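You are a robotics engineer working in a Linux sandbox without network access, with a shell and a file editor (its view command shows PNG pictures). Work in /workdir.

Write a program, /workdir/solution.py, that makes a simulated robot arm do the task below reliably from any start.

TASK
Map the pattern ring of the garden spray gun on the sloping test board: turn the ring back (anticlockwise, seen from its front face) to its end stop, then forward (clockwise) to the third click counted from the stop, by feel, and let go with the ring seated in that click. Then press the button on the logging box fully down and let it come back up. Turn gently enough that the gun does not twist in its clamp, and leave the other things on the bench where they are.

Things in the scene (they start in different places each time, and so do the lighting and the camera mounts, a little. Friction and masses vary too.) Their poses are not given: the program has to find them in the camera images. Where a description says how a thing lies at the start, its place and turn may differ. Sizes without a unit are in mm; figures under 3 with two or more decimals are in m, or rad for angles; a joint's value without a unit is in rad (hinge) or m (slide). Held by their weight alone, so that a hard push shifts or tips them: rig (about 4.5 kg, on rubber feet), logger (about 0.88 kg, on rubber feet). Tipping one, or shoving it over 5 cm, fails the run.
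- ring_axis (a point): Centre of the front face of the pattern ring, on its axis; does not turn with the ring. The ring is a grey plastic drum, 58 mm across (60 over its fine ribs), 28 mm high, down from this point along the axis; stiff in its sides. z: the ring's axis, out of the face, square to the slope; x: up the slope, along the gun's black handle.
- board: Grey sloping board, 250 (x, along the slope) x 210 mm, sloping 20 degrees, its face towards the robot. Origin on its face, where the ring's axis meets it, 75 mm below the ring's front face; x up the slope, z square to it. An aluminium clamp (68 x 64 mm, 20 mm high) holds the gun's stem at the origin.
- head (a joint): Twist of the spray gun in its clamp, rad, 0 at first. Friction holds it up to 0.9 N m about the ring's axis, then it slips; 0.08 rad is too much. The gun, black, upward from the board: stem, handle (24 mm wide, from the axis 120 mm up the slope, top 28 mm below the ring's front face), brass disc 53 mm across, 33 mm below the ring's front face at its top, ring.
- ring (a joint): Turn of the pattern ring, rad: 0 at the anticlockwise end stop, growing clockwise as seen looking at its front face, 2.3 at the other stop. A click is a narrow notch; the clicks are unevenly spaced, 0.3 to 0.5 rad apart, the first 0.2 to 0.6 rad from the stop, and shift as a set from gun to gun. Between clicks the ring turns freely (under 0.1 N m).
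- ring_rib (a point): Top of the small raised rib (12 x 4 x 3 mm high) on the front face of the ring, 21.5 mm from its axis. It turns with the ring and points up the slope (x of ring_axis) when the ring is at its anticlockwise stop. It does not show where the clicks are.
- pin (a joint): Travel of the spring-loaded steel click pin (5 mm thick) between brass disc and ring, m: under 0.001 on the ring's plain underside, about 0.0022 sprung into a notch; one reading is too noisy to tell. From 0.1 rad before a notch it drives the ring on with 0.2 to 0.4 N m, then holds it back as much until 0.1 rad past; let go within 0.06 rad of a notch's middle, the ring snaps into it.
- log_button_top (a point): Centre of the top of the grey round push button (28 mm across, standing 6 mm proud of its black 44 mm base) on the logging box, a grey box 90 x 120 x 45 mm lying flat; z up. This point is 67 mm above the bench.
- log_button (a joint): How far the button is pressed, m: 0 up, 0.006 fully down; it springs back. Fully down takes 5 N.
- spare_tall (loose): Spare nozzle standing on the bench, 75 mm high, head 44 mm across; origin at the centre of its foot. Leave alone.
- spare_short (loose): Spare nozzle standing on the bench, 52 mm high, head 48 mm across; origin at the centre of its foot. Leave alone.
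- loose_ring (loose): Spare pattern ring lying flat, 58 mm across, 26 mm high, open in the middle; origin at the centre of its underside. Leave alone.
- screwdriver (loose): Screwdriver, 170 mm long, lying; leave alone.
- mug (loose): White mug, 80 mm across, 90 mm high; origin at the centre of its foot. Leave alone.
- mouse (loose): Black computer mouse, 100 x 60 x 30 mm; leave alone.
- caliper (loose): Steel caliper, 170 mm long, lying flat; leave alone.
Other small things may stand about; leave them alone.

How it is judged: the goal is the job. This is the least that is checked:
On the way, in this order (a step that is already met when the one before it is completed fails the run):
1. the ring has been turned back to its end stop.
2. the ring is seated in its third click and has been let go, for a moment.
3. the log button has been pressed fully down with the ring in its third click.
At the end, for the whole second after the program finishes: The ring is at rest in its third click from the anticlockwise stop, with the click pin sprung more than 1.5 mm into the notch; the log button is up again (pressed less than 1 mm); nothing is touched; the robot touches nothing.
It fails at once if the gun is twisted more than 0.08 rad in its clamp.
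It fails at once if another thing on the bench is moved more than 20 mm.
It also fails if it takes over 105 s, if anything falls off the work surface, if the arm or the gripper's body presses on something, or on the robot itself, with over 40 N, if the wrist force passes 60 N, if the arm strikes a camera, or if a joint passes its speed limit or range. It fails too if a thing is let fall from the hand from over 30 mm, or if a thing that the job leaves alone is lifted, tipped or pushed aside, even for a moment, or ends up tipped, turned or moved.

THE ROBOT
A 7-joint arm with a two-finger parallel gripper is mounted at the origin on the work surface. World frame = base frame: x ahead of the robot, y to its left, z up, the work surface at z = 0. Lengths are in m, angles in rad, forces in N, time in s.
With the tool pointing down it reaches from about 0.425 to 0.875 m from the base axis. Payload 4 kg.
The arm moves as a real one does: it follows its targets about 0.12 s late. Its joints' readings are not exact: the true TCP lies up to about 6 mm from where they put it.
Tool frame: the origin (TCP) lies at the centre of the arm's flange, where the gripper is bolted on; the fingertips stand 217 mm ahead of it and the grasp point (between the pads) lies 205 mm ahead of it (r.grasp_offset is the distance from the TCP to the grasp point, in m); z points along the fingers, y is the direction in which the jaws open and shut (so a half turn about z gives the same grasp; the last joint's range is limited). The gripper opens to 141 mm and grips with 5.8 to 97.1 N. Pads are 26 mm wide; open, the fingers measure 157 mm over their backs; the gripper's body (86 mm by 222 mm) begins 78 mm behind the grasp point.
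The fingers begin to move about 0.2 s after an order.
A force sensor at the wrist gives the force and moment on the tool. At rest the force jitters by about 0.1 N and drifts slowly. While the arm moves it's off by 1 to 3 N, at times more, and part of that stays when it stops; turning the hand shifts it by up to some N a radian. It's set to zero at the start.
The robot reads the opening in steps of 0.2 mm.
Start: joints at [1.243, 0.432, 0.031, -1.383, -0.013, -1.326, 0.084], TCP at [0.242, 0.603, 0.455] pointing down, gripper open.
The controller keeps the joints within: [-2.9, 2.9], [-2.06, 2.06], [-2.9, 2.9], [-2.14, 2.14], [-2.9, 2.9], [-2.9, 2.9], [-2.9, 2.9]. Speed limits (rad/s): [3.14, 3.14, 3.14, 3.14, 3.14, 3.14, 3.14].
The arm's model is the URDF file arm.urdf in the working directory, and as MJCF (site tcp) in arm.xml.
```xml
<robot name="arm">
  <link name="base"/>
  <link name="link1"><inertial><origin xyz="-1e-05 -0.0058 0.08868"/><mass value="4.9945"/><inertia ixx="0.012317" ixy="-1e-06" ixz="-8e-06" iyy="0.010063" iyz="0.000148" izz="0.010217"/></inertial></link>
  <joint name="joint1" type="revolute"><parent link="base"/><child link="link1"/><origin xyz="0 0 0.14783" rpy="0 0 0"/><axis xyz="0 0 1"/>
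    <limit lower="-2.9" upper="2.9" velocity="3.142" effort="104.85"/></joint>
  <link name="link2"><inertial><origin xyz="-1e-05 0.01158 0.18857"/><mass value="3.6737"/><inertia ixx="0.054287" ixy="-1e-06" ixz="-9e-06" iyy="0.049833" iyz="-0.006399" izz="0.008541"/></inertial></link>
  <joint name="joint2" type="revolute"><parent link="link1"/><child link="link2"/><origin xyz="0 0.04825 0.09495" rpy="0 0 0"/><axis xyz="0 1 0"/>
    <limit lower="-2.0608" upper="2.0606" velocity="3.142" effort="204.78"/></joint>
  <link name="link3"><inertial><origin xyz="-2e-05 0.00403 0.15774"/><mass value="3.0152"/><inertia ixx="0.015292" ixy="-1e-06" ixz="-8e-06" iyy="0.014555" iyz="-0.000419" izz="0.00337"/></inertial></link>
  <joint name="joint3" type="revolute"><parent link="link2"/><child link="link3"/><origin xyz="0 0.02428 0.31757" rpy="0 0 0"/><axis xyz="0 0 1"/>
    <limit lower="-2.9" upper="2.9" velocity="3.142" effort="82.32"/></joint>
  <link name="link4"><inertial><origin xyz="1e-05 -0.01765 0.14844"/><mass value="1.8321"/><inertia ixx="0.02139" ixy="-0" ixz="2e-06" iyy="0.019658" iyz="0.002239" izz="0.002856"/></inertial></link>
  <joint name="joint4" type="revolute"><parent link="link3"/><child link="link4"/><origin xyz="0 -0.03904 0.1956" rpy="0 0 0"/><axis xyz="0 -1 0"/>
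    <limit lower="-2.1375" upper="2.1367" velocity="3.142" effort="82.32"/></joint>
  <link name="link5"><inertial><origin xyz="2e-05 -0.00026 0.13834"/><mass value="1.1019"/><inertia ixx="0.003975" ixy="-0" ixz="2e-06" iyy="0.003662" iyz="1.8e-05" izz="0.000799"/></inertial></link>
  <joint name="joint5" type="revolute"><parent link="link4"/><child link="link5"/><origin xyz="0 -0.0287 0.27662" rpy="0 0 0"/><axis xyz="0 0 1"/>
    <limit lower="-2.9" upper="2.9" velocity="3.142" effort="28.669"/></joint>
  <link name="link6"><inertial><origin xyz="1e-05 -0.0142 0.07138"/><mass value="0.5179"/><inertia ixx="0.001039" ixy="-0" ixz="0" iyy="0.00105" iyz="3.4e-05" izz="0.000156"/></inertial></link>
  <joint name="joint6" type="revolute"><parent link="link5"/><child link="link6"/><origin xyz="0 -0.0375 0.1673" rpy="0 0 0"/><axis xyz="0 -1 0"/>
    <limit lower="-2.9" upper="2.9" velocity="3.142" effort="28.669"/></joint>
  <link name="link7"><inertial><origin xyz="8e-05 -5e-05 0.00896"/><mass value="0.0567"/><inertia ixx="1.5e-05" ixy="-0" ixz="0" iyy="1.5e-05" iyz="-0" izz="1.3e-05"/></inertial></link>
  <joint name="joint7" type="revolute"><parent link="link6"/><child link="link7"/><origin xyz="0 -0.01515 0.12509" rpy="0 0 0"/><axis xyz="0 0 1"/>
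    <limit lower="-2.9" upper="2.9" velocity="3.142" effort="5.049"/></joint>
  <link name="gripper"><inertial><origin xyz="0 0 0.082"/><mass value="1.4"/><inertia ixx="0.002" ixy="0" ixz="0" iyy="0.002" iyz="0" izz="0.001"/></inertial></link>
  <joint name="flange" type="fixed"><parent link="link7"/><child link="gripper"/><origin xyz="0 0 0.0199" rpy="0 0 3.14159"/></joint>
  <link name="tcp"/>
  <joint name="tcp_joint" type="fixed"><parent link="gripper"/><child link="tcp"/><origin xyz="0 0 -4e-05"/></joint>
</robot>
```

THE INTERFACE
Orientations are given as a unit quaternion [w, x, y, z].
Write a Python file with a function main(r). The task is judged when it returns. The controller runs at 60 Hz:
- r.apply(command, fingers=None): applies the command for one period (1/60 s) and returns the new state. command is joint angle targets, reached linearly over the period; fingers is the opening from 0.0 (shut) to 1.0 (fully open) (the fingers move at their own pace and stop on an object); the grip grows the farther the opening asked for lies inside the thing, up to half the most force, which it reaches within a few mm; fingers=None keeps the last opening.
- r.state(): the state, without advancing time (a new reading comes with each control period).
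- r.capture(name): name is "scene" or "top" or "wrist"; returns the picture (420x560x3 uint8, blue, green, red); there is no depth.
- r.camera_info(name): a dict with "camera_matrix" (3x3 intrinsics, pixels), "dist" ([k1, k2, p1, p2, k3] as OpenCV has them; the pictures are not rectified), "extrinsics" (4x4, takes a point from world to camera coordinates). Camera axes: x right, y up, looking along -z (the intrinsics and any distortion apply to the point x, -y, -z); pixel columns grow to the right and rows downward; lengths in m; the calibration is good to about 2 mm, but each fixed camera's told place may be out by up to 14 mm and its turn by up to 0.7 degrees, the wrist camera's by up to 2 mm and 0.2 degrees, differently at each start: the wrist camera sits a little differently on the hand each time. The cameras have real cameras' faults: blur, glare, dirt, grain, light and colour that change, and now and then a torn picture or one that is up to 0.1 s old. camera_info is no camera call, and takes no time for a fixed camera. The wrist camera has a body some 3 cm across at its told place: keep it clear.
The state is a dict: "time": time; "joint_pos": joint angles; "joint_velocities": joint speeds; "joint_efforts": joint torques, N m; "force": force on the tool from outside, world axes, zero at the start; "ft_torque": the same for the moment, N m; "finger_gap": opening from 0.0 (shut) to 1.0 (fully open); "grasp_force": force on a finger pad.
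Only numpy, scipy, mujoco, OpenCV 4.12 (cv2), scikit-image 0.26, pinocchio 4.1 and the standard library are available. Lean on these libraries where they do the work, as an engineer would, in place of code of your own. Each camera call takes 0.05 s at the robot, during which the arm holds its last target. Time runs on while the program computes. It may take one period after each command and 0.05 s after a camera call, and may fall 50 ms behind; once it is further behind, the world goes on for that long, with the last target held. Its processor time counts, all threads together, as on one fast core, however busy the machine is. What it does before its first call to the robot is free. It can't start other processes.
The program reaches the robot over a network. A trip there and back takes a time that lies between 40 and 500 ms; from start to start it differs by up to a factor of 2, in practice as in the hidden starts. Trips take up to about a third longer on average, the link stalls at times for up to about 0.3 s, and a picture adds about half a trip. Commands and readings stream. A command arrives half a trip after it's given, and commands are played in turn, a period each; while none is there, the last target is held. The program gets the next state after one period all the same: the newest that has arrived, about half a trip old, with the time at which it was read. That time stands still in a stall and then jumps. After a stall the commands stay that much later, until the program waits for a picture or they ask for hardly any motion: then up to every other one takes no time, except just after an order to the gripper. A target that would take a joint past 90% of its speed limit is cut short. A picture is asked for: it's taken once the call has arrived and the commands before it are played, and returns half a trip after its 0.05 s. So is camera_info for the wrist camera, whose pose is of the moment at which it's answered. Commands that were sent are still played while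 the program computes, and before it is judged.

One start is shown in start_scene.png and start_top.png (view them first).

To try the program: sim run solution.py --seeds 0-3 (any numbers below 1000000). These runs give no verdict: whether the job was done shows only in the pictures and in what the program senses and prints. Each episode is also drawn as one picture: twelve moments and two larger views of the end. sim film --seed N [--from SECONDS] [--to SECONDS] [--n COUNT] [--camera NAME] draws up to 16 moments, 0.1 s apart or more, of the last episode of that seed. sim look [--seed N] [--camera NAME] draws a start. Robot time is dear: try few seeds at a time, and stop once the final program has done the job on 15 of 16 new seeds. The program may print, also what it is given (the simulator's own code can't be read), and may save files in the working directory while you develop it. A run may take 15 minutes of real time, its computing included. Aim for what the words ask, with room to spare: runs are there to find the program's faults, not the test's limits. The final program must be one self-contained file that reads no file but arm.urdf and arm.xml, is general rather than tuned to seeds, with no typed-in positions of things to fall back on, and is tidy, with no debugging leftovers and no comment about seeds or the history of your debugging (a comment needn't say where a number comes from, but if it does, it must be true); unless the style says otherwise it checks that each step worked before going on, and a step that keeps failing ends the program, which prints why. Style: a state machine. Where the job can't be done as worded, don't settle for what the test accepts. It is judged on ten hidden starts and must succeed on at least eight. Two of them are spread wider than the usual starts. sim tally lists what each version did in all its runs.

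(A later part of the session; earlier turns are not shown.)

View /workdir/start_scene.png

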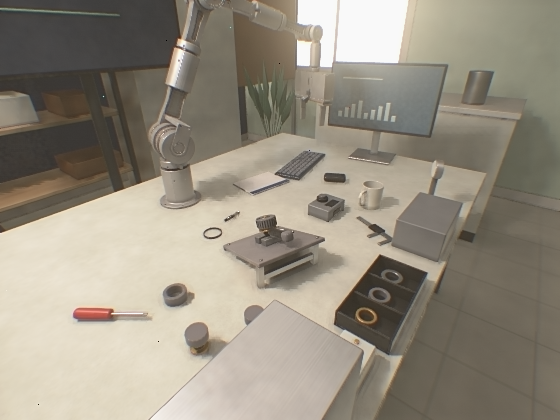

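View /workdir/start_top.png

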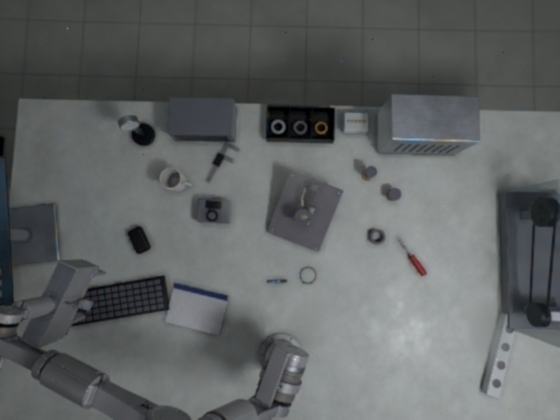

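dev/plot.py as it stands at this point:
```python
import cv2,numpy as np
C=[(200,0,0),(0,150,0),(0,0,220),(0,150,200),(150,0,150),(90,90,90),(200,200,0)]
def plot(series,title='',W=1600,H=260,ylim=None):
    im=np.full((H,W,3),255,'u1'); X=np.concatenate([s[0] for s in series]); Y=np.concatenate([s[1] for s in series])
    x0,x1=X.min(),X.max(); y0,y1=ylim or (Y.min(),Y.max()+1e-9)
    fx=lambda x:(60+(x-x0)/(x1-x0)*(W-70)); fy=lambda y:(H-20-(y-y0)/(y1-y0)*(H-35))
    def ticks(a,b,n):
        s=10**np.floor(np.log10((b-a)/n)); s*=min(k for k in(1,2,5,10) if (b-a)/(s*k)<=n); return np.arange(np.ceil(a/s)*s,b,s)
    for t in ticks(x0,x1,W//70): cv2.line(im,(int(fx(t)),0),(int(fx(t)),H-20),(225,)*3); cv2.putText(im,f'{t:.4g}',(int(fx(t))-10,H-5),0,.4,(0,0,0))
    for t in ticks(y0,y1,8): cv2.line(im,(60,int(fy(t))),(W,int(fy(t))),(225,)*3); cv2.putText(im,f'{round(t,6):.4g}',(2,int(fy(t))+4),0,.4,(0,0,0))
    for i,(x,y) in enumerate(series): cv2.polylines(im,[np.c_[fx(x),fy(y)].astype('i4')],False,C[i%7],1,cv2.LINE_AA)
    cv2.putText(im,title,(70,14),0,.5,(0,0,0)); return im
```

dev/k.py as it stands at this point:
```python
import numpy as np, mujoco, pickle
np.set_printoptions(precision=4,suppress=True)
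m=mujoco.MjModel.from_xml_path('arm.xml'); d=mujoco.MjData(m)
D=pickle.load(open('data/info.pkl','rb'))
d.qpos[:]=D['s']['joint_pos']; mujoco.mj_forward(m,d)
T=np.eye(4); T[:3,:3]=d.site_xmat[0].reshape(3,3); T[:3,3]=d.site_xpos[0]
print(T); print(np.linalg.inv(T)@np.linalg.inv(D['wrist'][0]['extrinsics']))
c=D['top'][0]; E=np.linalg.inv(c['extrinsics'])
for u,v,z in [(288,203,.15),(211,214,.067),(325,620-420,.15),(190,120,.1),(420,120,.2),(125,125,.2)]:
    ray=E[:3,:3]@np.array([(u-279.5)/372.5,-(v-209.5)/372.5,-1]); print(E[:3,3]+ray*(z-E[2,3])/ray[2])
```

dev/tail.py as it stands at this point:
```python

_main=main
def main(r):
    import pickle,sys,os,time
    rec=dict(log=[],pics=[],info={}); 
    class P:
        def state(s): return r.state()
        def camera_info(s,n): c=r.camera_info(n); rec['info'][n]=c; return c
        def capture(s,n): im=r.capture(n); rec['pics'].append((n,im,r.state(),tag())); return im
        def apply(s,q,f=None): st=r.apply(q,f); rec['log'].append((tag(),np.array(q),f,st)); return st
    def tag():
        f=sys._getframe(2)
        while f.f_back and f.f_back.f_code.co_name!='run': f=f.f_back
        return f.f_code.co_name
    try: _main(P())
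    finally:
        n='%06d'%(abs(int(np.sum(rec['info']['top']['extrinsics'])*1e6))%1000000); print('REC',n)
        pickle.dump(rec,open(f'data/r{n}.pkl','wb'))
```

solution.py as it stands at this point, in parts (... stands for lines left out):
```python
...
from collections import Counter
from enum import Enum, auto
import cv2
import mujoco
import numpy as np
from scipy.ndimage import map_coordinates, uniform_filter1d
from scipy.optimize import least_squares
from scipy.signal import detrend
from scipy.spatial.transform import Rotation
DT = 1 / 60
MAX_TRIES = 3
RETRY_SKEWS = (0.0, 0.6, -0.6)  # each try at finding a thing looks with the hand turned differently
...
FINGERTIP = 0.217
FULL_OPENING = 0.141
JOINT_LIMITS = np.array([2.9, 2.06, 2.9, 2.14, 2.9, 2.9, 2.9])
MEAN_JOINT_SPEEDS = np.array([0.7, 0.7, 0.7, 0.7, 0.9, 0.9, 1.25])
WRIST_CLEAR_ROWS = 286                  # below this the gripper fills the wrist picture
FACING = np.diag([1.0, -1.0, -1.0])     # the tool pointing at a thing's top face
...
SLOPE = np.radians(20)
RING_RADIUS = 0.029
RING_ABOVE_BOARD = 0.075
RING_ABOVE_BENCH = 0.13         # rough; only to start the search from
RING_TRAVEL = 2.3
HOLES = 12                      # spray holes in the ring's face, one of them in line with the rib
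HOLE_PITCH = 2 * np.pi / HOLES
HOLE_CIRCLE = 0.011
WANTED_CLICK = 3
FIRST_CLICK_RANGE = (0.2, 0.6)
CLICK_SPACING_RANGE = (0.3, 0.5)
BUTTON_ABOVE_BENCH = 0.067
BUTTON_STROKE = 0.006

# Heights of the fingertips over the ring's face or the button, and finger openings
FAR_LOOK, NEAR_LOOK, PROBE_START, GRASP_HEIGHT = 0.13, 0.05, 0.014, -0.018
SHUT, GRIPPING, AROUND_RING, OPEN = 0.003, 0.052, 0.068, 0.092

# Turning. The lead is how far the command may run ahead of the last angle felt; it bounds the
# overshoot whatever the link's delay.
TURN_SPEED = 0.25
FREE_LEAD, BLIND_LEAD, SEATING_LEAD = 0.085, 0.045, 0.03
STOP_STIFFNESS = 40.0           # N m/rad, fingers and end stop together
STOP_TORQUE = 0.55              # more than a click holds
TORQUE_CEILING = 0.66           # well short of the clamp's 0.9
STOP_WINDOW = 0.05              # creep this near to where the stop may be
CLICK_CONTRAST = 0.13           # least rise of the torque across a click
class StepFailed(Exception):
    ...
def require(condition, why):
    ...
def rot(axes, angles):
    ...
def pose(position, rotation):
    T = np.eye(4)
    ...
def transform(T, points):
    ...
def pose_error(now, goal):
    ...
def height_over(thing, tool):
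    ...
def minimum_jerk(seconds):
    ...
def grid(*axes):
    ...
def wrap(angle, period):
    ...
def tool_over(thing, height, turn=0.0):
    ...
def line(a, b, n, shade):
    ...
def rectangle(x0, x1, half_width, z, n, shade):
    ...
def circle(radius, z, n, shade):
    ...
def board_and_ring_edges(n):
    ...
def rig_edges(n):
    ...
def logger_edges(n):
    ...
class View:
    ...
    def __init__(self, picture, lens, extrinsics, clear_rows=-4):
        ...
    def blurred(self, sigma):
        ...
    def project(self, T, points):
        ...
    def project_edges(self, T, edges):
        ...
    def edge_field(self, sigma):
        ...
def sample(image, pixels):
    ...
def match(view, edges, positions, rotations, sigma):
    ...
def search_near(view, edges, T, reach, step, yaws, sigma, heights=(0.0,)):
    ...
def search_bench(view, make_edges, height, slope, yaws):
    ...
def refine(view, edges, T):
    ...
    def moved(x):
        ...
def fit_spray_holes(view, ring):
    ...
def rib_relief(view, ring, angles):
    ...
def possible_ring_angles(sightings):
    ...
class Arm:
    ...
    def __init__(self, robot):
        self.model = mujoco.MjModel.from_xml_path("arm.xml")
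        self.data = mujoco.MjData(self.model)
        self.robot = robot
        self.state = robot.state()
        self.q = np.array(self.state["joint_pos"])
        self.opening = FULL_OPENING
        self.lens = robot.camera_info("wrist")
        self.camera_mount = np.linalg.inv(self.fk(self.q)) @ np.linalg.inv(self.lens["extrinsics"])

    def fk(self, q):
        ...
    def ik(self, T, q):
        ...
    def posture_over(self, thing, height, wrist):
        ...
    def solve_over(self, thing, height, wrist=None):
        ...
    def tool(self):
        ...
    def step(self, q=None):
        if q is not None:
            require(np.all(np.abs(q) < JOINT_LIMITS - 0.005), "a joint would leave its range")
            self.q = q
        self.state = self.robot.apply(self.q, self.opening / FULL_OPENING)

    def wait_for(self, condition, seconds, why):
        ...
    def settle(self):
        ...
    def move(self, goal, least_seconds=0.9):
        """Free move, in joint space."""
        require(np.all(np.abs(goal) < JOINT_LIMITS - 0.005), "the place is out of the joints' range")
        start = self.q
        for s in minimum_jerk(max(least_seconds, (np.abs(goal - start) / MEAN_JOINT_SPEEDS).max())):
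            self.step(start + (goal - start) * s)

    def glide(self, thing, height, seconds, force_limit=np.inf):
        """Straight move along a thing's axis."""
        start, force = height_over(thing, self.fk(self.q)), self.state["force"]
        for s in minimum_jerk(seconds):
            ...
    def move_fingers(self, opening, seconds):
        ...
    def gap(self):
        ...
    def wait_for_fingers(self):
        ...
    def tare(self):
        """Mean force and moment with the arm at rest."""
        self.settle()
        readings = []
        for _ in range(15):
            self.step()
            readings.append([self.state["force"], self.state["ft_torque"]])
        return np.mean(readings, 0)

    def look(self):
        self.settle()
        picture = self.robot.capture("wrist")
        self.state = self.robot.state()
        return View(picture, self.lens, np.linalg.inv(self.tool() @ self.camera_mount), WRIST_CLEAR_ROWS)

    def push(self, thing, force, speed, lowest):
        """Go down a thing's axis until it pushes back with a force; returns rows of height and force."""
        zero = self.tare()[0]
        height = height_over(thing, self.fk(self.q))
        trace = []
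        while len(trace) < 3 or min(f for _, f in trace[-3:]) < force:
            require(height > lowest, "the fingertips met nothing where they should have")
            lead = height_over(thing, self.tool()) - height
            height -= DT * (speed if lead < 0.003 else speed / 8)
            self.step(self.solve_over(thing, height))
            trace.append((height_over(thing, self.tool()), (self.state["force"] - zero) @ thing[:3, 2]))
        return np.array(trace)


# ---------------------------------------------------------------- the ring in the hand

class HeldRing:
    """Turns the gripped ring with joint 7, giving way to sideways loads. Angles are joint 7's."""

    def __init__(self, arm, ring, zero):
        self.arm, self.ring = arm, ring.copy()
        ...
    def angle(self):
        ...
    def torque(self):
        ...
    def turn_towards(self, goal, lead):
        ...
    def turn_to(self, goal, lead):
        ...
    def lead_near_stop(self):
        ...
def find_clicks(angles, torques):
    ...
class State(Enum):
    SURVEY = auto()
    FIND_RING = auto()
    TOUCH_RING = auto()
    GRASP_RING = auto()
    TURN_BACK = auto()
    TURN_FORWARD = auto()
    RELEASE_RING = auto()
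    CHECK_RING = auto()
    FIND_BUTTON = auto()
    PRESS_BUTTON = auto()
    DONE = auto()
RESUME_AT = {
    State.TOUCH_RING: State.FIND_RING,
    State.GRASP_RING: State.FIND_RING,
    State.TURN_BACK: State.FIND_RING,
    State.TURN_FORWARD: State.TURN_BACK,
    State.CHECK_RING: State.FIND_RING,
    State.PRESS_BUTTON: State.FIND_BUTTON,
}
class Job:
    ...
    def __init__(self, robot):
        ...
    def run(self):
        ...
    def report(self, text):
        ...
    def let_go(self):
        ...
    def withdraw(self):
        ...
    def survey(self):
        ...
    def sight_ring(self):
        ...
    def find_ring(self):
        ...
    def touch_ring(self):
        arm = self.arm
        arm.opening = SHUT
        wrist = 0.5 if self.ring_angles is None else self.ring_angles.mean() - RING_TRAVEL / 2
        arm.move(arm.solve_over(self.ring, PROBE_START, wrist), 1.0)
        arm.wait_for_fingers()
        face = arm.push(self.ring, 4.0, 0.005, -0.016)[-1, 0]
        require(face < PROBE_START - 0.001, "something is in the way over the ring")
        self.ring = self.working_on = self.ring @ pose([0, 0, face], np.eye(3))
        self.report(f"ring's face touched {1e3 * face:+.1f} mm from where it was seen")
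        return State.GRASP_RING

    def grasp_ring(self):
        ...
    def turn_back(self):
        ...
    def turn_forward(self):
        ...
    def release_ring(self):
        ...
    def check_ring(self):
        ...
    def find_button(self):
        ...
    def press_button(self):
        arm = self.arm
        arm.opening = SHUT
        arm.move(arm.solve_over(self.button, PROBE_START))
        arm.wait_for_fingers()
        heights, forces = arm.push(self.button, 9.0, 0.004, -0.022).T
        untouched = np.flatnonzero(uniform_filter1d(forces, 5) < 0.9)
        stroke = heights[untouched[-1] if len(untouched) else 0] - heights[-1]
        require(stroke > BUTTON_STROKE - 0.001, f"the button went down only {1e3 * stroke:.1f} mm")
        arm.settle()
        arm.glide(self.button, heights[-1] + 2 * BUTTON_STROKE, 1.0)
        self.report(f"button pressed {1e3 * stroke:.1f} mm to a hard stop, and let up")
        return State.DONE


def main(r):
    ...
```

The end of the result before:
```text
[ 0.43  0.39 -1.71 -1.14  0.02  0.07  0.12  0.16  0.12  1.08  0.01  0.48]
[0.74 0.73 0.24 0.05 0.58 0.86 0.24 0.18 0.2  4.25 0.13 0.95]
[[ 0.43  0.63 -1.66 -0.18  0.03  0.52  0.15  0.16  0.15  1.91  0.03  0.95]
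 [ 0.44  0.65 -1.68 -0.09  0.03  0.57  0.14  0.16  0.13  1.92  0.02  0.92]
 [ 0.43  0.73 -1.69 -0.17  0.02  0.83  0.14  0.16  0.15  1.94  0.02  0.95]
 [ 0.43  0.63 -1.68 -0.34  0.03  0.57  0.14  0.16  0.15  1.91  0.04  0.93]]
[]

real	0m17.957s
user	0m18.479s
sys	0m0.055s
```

```bash
cd /workdir; python3 - <<'E'
s=open('solution.py').read()
def rep(a,b):
    global s
    assert a in s,a
    s=s.replace(a,b)
rep('"""Free move, in joint space."""','"""Free move in joint space, lifted where the hand would dip on the way."""')
rep('''        start = self.q
        for s in minimum_jerk(max(least_seconds, (np.abs(goal - start) / MEAN_JOINT_SPEEDS).max())):
            self.step(start + (goal - start) * s)
''','''        start = self.q
        start_z, goal_z = self.fk(start)[2, 3], self.fk(goal)[2, 3]
        for s in minimum_jerk(max(least_seconds, (np.abs(goal - start) / MEAN_JOINT_SPEEDS).max())):
            q = start + (goal - start) * s
            T = self.fk(q)
            T[2, 3] = max(T[2, 3], start_z + (goal_z - start_z) * s)
            self.step(self.ik(T, q))
''')
open('solution.py','w').write(s)
E
cat > dev/t_mv.py <<'E'
import sys,pickle; sys.path.insert(0,'.')
from solution import *
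np.set_printoptions(precision=3,suppress=True,linewidth=170)
D=pickle.load(open('data/info.pkl','rb')); Q=[]
class R:
    state=lambda s:D['s']; camera_info=lambda s,n:D[n][0]
    def apply(s,q,f): Q.append(q); return D['s']
a=Arm(R()); q0=a.q.copy(); rng=np.random.default_rng(0); res=[]
for i in range(120):
    T=pose([rng.uniform(.43,.6),rng.uniform(-.22,.08),.13],rot('ZY',[rng.uniform(-.55,.55),-SLOPE])); L=pose([rng.uniform(.36,.65),rng.uniform(.13,.38),.067],rot('z',rng.uniform(-.8,.8)))
    a.q=q0; Q.clear(); a.move(a.posture_over(T,FAR_LOOK,0)); a.move(a.posture_over(L,FAR_LOOK,0)); q=np.array(Q)
    res.append([min(transform(a.fk(x),np.array([[0,y,.217] for y in(-.055,.055)]))[:,2].min() for x in q[::4]),abs(np.diff(q,axis=0)).max()*60,(JOINT_LIMITS-abs(q)).min(),len(q)/60])
print(np.min(res,0),np.max(res,0))
E
python3 dev/t_mv.py; cat > go.sh <<'E'
cat solution.py dev/tail.py > dev/rec.py; sim run dev/rec.py --seeds $1
E
sh go.sh 0-2
```

```text
[0.197 1.104 0.107 1.8  ] [0.197 1.54  0.393 5.45 ]
seed 0: ran (63.98 s, 2.52 s of it while the program computed)
  peaks (forces smoothed over 0.04 s; joint_speed as a share of its limit): {'wrist_N': 19.74, 'joint_speed': 0.75}
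  printed:
     11.2 s  ring at [ 0.56  -0.039  0.127], turned by one of [1.92]
     15.6 s  ring's face touched +2.9 mm from where it was seen
     45.1 s  clicks felt at [0.262 0.644 1.114] rad from the stop
     49.1 s  ring let go and seen -0.015 rad from where the click was felt
     61.0 s  button pressed 6.3 mm to a hard stop, and let up
    REC 064188
seed 1: ran (65.01 s, 1.03 s of it while the program computed)
  peaks (forces smoothed over 0.04 s; joint_speed as a share of its limit): {'wrist_N': 19.44, 'joint_speed': 0.74}
  printed:
      9.8 s  ring at [ 0.601 -0.023  0.127], turned by one of [1.83]
     14.3 s  ring's face touched +2.7 mm from where it was seen
     45.4 s  clicks felt at [0.536 0.914 1.386] rad from the stop
     49.6 s  ring let go and seen +0.010 rad from where the click was felt
     61.9 s  button pressed 6.2 mm to a hard stop, and let up
    REC 059683
seed 2: ran (62.69 s, 0.97 s of it while the program computed)
  peaks (forces smoothed over 0.04 s; joint_speed as a share of its limit): {'wrist_N': 26.61, 'joint_speed': 0.75}
  printed:
      9.2 s  ring at [ 0.488 -0.136  0.125], turned by one of [1.64 2.16]
     13.3 s  ring's face touched +3.9 mm from where it was seen
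     42.9 s  clicks felt at [0.348 0.724 1.196] rad from the stop
     47.0 s  ring let go and seen -0.002 rad from where the click was felt
     59.8 s  button pressed 6.2 mm to a hard stop, and let up
    REC 110181
seed 0 drawn, picture: /workdir/pics/film_6_0.png
seed 1 drawn, picture: /workdir/pics/film_6_1.png
seed 2 drawn, picture: /workdir/pics/film_6_2.png
3 run
```

```bash
cd /workdir; cat > dev/an.py <<'E'
import sys,pickle; sys.path[:0]=['dev','.']
from plot import *; from solution import *
rows=[]
for n in sys.argv[1:]:
    rec=pickle.load(open(f'data/r{n}.pkl','rb')); log=rec['log']
    class R: state=lambda s:log[0][3]; camera_info=lambda s,n:rec['info'][n]
    a=Arm(R()); tag=np.array([l[0] for l in log]); qc=np.array([l[1] for l in log]); g=lambda k:np.array([l[3][k] for l in log])
    t,q,F,M=g('time'),g('joint_pos'),g('force'),g('ft_torque'); P=np.array([a.fk(x) for x in q])
    Mz=-np.einsum('nj,nj->n',P[:,:3,2],M); Fn=np.linalg.norm(F,axis=1)
    gi=np.nonzero(tag=='grasp_ring')[0]; Mz-=np.median(Mz[gi[-110:-85]])
    b=tag=='turn_back'; f=tag=='turn_forward'; p=tag=='press_button'; p&=P[:,2,3]<.217+.085
    print(n,'peak torque %.2f'%Mz[b|f].min(),'stop rel. seen',' '.join(f'{k[:9]}:{(tag==k).sum()/60:.1f}s/{Fn[tag==k].max():.0f}N' for k in dict.fromkeys(tag)),'end tq %.2f'%Mz[f][-5:].mean())
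    rows.append(np.hstack([plot([(q[b,6],Mz[b]),(q[f,6],Mz[f])],n,W=800,H=230),plot([(t,Fn),(t,q[:,6]*5)],'',W=550,H=230),plot([(P[p,2,3]*1e3-217,F[p,2])],'',W=350,H=230)]))
cv2.imwrite('m.png',np.vstack(rows))
E
python3 dev/an.py 064188 059683 110181
```

View /workdir/m.png

View /workdir/pics/film_6_2.png

```text
064188 peak torque -0.66 stop rel. seen find_ring:6.6s/12N touch_rin:4.4s/7N grasp_rin:4.9s/20N turn_back:14.8s/6N turn_forw:10.7s/9N release_r:2.3s/9N check_rin:0.5s/2N find_butt:3.9s/15N press_but:7.2s/16N withdraw:1.0s/3N settle:0.5s/2N end tq -0.04
059683 peak torque -0.69 stop rel. seen find_ring:7.0s/6N touch_rin:4.5s/7N grasp_rin:5.0s/20N turn_back:12.5s/6N turn_forw:14.5s/8N release_r:2.4s/5N check_rin:0.5s/2N find_butt:4.1s/6N press_but:7.4s/18N withdraw:1.0s/4N settle:0.5s/2N end tq -0.04
110181 peak torque -0.65 stop rel. seen find_ring:6.6s/8N touch_rin:4.2s/6N grasp_rin:5.0s/28N turn_back:12.3s/6N turn_forw:13.2s/7N release_r:2.4s/4N check_rin:0.5s/2N find_butt:4.6s/4N press_but:7.3s/18N withdraw:1.0s/3N settle:0.5s/3N end tq -0.03
```

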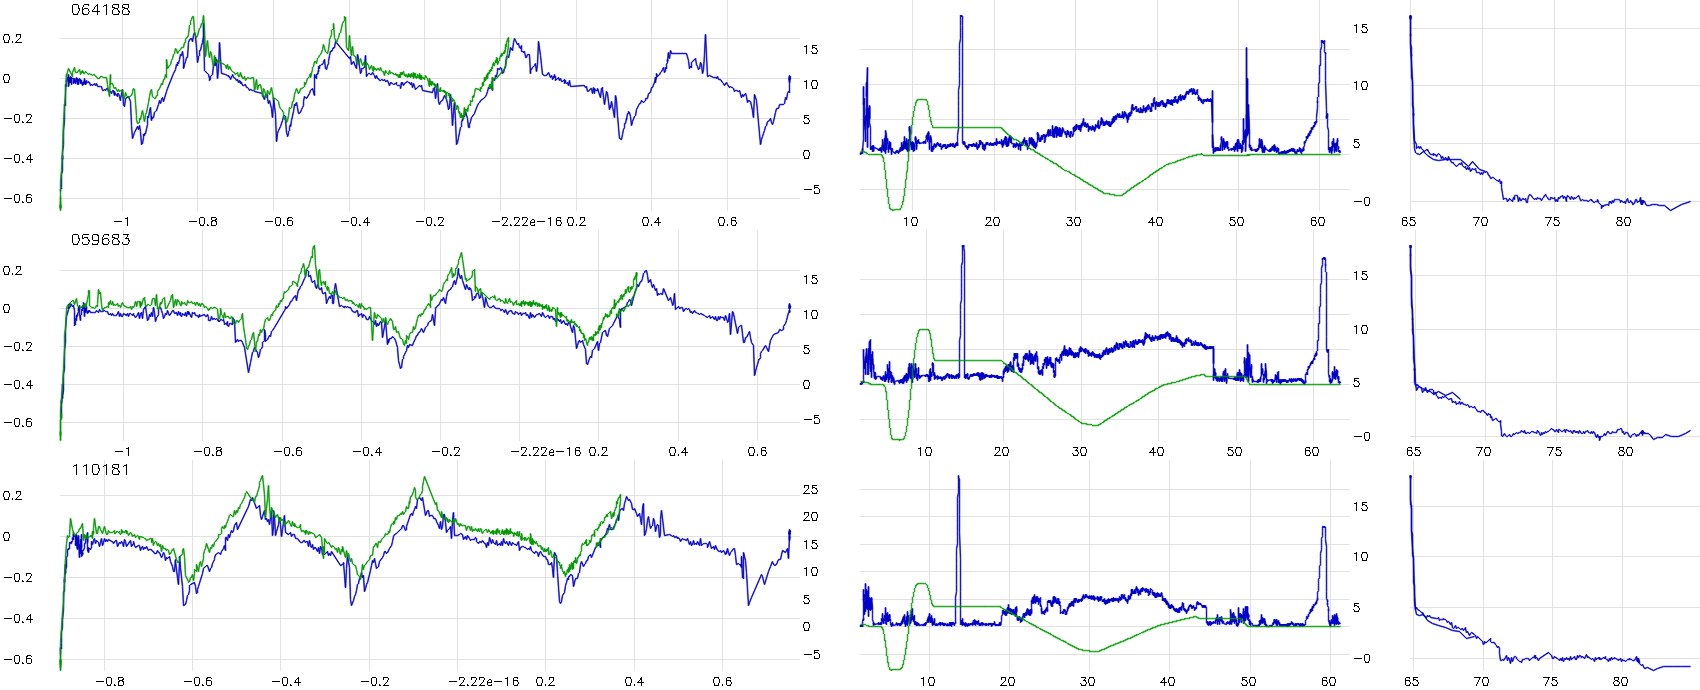

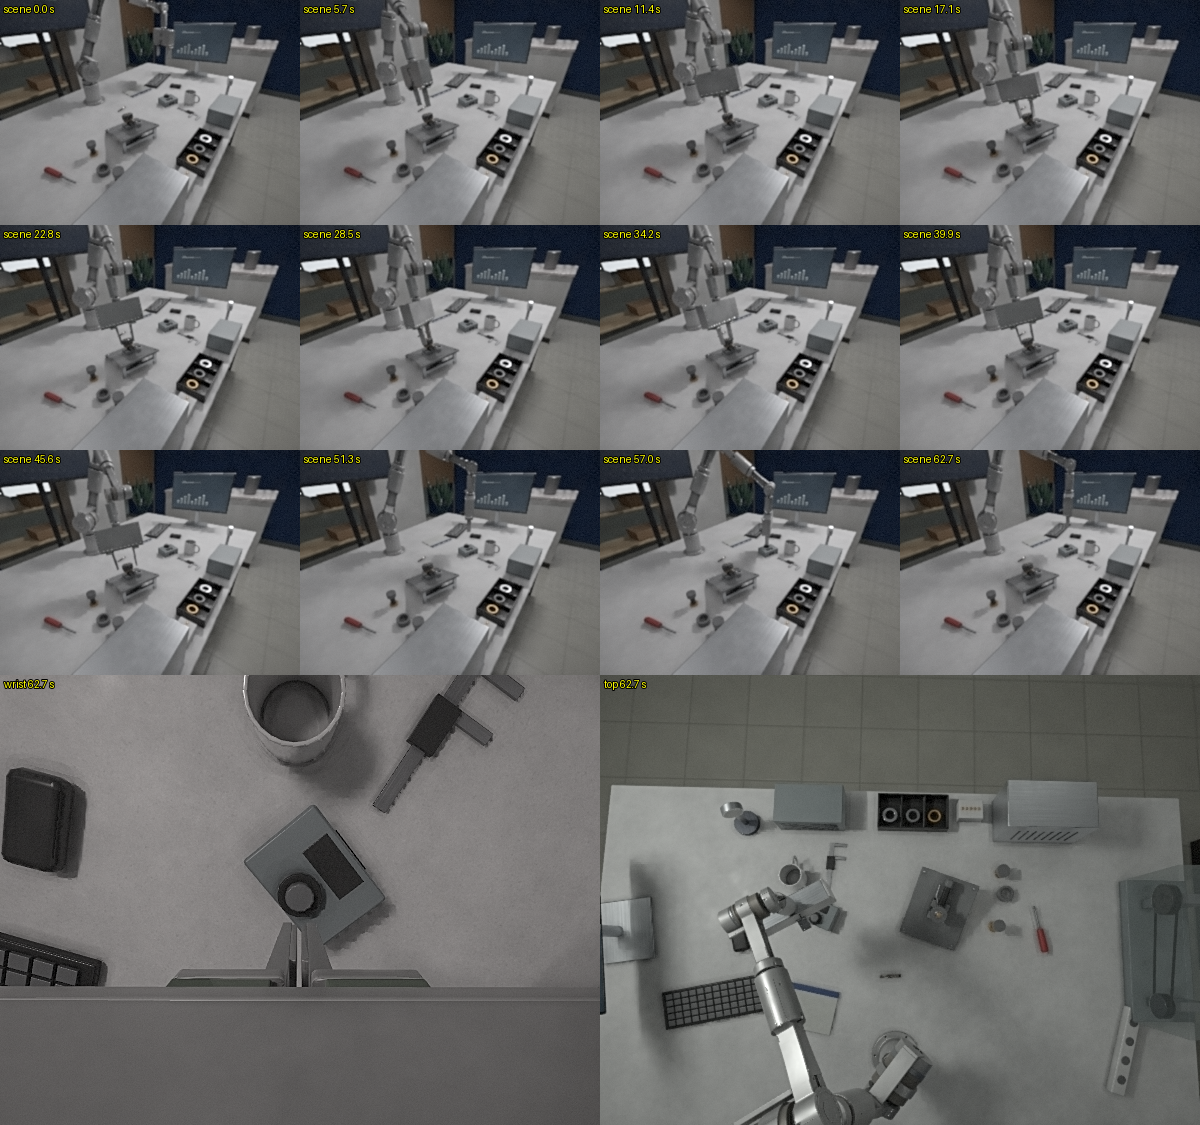

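```bash
cd /workdir; python3 - <<'E'
s=open('solution.py').read()
def rep(a,b):
    global s
    assert a in s,a
    s=s.replace(a,b)
a=s.index('    def push(self'); b=s.index('# ---------------------------------------------------------------- the ring in')
s=s[:a]+'''    def push(self, thing, force, lowest):
        """Go down a thing's axis until it pushes back with a force; returns the height reached."""
        zero = self.tare()[0]
        height = height_over(thing, self.fk(self.q))

        def pushed_back():
            return all((state["force"] - zero) @ thing[:3, 2] > force for state in self.readings[-3:])

        while not pushed_back():
            require(height > lowest, "the fingertips met nothing where they should have")
            lead = height_over(thing, self.tool()) - height
            height -= DT * (PROBE_SPEED if lead < PROBE_LEAD else PROBE_SPEED / 6)
            self.step(self.solve_over(thing, height))
            if pushed_back():
                self.settle()  # a force that is real is still there at rest
        return height_over(thing, self.tool())

    def force_profile(self, thing, since):
        """Force along a thing's axis against height, from the readings after a time."""
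        rows = [(height_over(thing, self.fk(state["joint_pos"])), state["force"] @ thing[:3, 2])
                for state in self.readings if state["time"] >= since]
        return np.array(sorted(rows)).T


def spring_preload(heights, forces, bottom):
    """Step in the force across the height where a button, fully down at bottom, has its top."""
    offsets = np.linspace(0.0008, 0.002, 20)
    top = bottom + BUTTON_STROKE + 0.0002
    return np.mean(np.interp(top - offsets, heights, forces) - np.interp(top + offsets, heights, forces))


'''+s[b:]
rep('''        self.opening = FULL_OPENING
''','''        self.readings = []
        self.opening = FULL_OPENING
''')
rep('''self.opening / FULL_OPENING)
''','''self.opening / FULL_OPENING)
        self.readings.append(self.state)
''')
rep('''        readings = []
        for _ in range(15):
            self.step()
            readings.append([self.state["force"], self.state["ft_torque"]])
        return np.mean(readings, 0)
''','''        for _ in range(15):
            self.step()
        return np.mean([(state["force"], state["ft_torque"]) for state in self.readings[-15:]], 0)
''')
rep("arm.push(self.ring, 4.0, 0.005, -0.016)[-1, 0]","arm.push(self.ring, 3.5, -0.016)")
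a=s.index('        heights, forces = arm.push'); b=s.index('        return State.DONE')
s=s[:a]+'''        started = arm.state["time"]
        bottom = arm.push(self.button, 8.5, -0.022)
        require(spring_preload(*arm.force_profile(self.button, started), bottom) > BUTTON_PRELOAD,
                "the button did not go down by its whole stroke")
        started = arm.state["time"]
        arm.glide(self.button, bottom + 2 * BUTTON_STROKE, 2.5)
        arm.settle()
        require(spring_preload(*arm.force_profile(self.button, started), bottom) > BUTTON_PRELOAD,
                "the button did not follow the fingers back up")
        self.report("button pressed through its whole stroke, and felt to come back up")
'''+s[b:]
rep("BUTTON_STROKE = 0.006\n","BUTTON_STROKE = 0.006\nBUTTON_PRELOAD = 0.8            # least push of the button's spring near the top of its stroke\n")
rep("0.052, 0.068, 0.092\n","0.052, 0.068, 0.092\nPROBE_SPEED, PROBE_LEAD = 0.003, 0.002\n")
open('solution.py','w').write(s)
t=open('dev/tail.py').read()
t=t.replace("    try: _main(P())","""    G=globals(); dbg=[]
    def patch(name,fmt):
        f=G[name]
        def w(*a,**k):
            o=f(*a,**k); x=fmt(o,a)
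            if x: dbg.append(x)
            return o
        G[name]=w
    patch('search_bench',lambda o,a:'top%.2f'%o[0])
    patch('search_near',lambda o,a:'near%.2f(%.0fmm)'%(o[0],1e3*np.linalg.norm((o[1]-a[2])[:3,3])) if a[6]!=0.9 else '')
    patch('rib_relief',lambda o,a:'rib%.1f'%(np.sort(o)[-1]/np.sort(o)[-2]))
    patch('spring_preload',lambda o,a:'spring%.1f'%o)
    def dk(o,a):
        if o[1] is None: return 'noholes'
        an=o[1]+HOLE_PITCH*np.arange(12); v=a[0]
        return 'holes%.2f(%.1fmm)'%(np.median(sample(v.blurred(2.)-v.blurred(.7),v.project(o[0],np.c_[.011*np.cos(an),-.011*np.sin(an),0*an]))),1e3*np.linalg.norm((o[0]-a[1])[:3,3]))
    patch('fit_spray_holes',dk)
    try: _main(P())""").replace("print('REC',n)","print('REC',n,'trip %.2f'%rec['pics'][0][2]['time'],*dbg)")
open('dev/tail.py','w').write(t)
E
sh go.sh 3-8 | tee o.txt; python3 dev/an.py $(grep -o 'REC [0-9]*' o.txt | cut -c5-)
```

View /workdir/m.png

```text
seed 3: ran (68.86 s, 1.02 s of it while the program computed)
  peaks (forces smoothed over 0.04 s; joint_speed as a share of its limit): {'wrist_N': 16.54, 'joint_speed': 0.74}
  printed:
      9.7 s  ring at [ 0.562 -0.146  0.126], turned by one of [2.03]
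     15.6 s  ring's face touched +3.6 mm from where it was seen
     46.1 s  clicks felt at [0.51  0.886 1.36 ] rad from the stop
     50.1 s  ring let go and seen -0.007 rad from where the click was felt
     65.9 s  button pressed through its whole stroke, and felt to come back up
    REC 116600 trip 0.44 top0.82 top0.83 near0.67(17mm) near0.63(6mm) holes0.36(1.6mm) near0.58(1mm) holes0.41(1.3mm) rib9.1 rib10.0 near0.58(2mm) holes0.38(2.7mm) near0.91(13mm) near0.86(2mm) spring2.5 spring2.6
seed 4: ran (63.39 s, 1.23 s of it while the program computed)
  peaks (forces smoothed over 0.04 s; joint_speed as a share of its limit): {'wrist_N': 17.41, 'joint_speed': 0.76}
  printed:
      8.8 s  ring at [ 0.587 -0.021  0.125], turned by one of [2.09]
     13.9 s  ring's face touched +5.3 mm from where it was seen
     41.8 s  clicks felt at [0.429 0.809 1.277] rad from the stop
     45.6 s  ring let go and seen -0.003 rad from where the click was felt
     60.5 s  button pressed through its whole stroke, and felt to come back up
    REC 077330 trip 0.40 top0.65 top0.74 near0.62(20mm) near0.56(1mm) holes0.39(1.2mm) near0.64(3mm) holes0.40(1.1mm) rib6.2 rib6.7 near0.60(2mm) holes0.31(1.6mm) near0.93(10mm) near0.83(2mm) spring2.1 spring2.2
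seed 5: ran (59.93 s, 0.98 s of it while the program computed)
  peaks (forces smoothed over 0.04 s; joint_speed as a share of its limit): {'wrist_N': 17.29, 'joint_speed': 0.76}
  printed:
      9.0 s  ring at [ 0.59  -0.027  0.126], turned by one of [1.54 2.06]
     14.7 s  ring's face touched +4.0 mm from where it was seen
     37.9 s  clicks felt at [0.244 0.622 1.096] rad from the stop
     41.9 s  ring let go and seen +0.011 rad from where the click was felt
     57.0 s  button pressed through its whole stroke, and felt to come back up
    REC 092807 trip 0.57 top0.64 top0.73 near0.64(11mm) near0.63(4mm) holes0.40(1.4mm) near0.58(4mm) holes0.43(1.5mm) rib10.1 rib13.9 near0.60(2mm) holes0.38(1.3mm) near0.89(3mm) near0.88(2mm) spring2.2 spring2.2
seed 6: ran (68.77 s, 2.45 s of it while the program computed)
  peaks (forces smoothed over 0.04 s; joint_speed as a share of its limit): {'wrist_N': 11.48, 'joint_speed': 0.73}
  printed:
     11.7 s  ring at [ 0.6   -0.162  0.127], turned by one of [1.84]
     17.7 s  ring's face touched +2.9 mm from where it was seen
     47.6 s  clicks felt at [0.543 0.919 1.385] rad from the stop
     51.3 s  ring let go and seen +0.003 rad from where the click was felt
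     66.0 s  button pressed through its whole stroke, and felt to come back up
    REC 098073 trip 0.30 top0.59 top0.83 top0.59 top0.83 top0.60 top0.83 near0.58(6mm) near0.53(3mm) holes0.34(0.9mm) near0.50(4mm) holes0.38(1.2mm) rib3.9 rib3.3 near0.51(1mm) holes0.28(1.6mm) near0.84(11mm) near0.87(0mm) spring2.1 spring2.4
seed 7: ran (59.77 s, 0.92 s of it while the program computed)
  peaks (forces smoothed over 0.04 s; joint_speed as a share of its limit): {'wrist_N': 12.76, 'joint_speed': 0.76}
  printed:
      8.6 s  ring at [ 0.616 -0.035  0.126], turned by one of [2.07]
     13.9 s  ring's face touched +4.4 mm from where it was seen
     38.8 s  clicks felt at [0.41  0.788 1.262] rad from the stop
     42.5 s  ring let go and seen +0.003 rad from where the click was felt
     57.0 s  button pressed through its whole stroke, and felt to come back up
    REC 133302 trip 0.32 top0.73 top0.81 near0.70(6mm) near0.60(3mm) holes0.33(2.2mm) near0.60(3mm) holes0.34(1.8mm) rib8.0 rib6.6 near0.60(4mm) holes0.35(2.1mm) near0.93(10mm) near0.94(0mm) spring2.1 spring2.0
seed 8: ran (66.3 s, 0.96 s of it while the program computed)
  peaks (forces smoothed over 0.04 s; joint_speed as a share of its limit): {'wrist_N': 17.21, 'joint_speed': 0.74}
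  printed:
      9.0 s  ring at [ 0.542 -0.012  0.13 ], turned by one of [1.69 2.21]
     16.3 s  ring's face touched -1.1 mm from where it was seen
     44.7 s  clicks felt at [0.403 0.781 1.251] rad from the stop
     48.5 s  ring let go and seen -0.004 rad from where the click was felt
     63.4 s  button pressed through its whole stroke, and felt to come back up
    REC 131578 trip 0.40 top0.61 top0.84 near0.61(6mm) near0.56(3mm) holes0.36(1.3mm) near0.54(2mm) holes0.37(1.8mm) rib8.8 rib10.0 near0.57(1mm) holes0.40(1.6mm) near0.92(8mm) near0.91(0mm) spring2.1 spring2.5
seed 3 drawn, picture: /workdir/pics/film_12_3.png
seed 4 drawn, picture: /workdir/pics/film_12_4.png
seed 5 drawn, picture: /workdir/pics/film_12_5.png
seed 6 drawn, picture: /workdir/pics/film_12_6.png
seed 7 drawn, picture: /workdir/pics/film_12_7.png
seed 8 drawn, picture: /workdir/pics/film_12_8.png
6 run
116600 peak torque -0.58 stop rel. seen find_ring:7.3s/7N touch_rin:5.9s/8N grasp_rin:5.0s/16N turn_back:12.5s/7N turn_forw:13.9s/7N release_r:2.4s/7N check_rin:0.4s/1N find_butt:4.6s/7N press_but:10.4s/17N withdraw:1.0s/3N settle:0.5s/3N end tq -0.05
077330 peak torque -0.57 stop rel. seen find_ring:6.5s/9N touch_rin:5.1s/9N grasp_rin:4.7s/12N turn_back:11.2s/7N turn_forw:12.8s/7N release_r:2.3s/7N check_rin:0.4s/1N find_butt:3.8s/13N press_but:10.4s/18N withdraw:1.0s/4N settle:0.4s/2N end tq -0.03
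092807 peak torque -0.68 stop rel. seen find_ring:6.6s/13N touch_rin:5.7s/9N grasp_rin:4.7s/13N turn_back:8.9s/5N turn_forw:10.6s/7N release_r:2.3s/7N check_rin:0.4s/1N find_butt:3.9s/7N press_but:10.5s/18N withdraw:1.0s/2N settle:0.4s/2N end tq -0.01
098073 peak torque -0.57 stop rel. seen find_ring:7.8s/6N touch_rin:6.0s/8N grasp_rin:4.8s/10N turn_back:12.2s/8N turn_forw:13.8s/10N release_r:2.2s/7N check_rin:0.3s/1N find_butt:4.0s/6N press_but:10.1s/12N withdraw:1.0s/2N settle:0.4s/2N end tq -0.07
133302 peak torque -0.58 stop rel. seen find_ring:6.7s/12N touch_rin:5.3s/9N grasp_rin:4.6s/11N turn_back:10.3s/7N turn_forw:10.8s/8N release_r:2.2s/7N check_rin:0.4s/1N find_butt:3.8s/7N press_but:10.2s/13N withdraw:1.0s/2N settle:0.4s/2N end tq -0.03
131578 peak torque -0.62 stop rel. seen find_ring:6.9s/17N touch_rin:7.3s/9N grasp_rin:4.9s/17N turn_back:12.2s/10N turn_forw:12.2s/9N release_r:2.3s/7N check_rin:0.3s/2N find_butt:4.0s/18N press_but:10.3s/15N withdraw:1.0s/3N settle:0.4s/2N end tq -0.06
```

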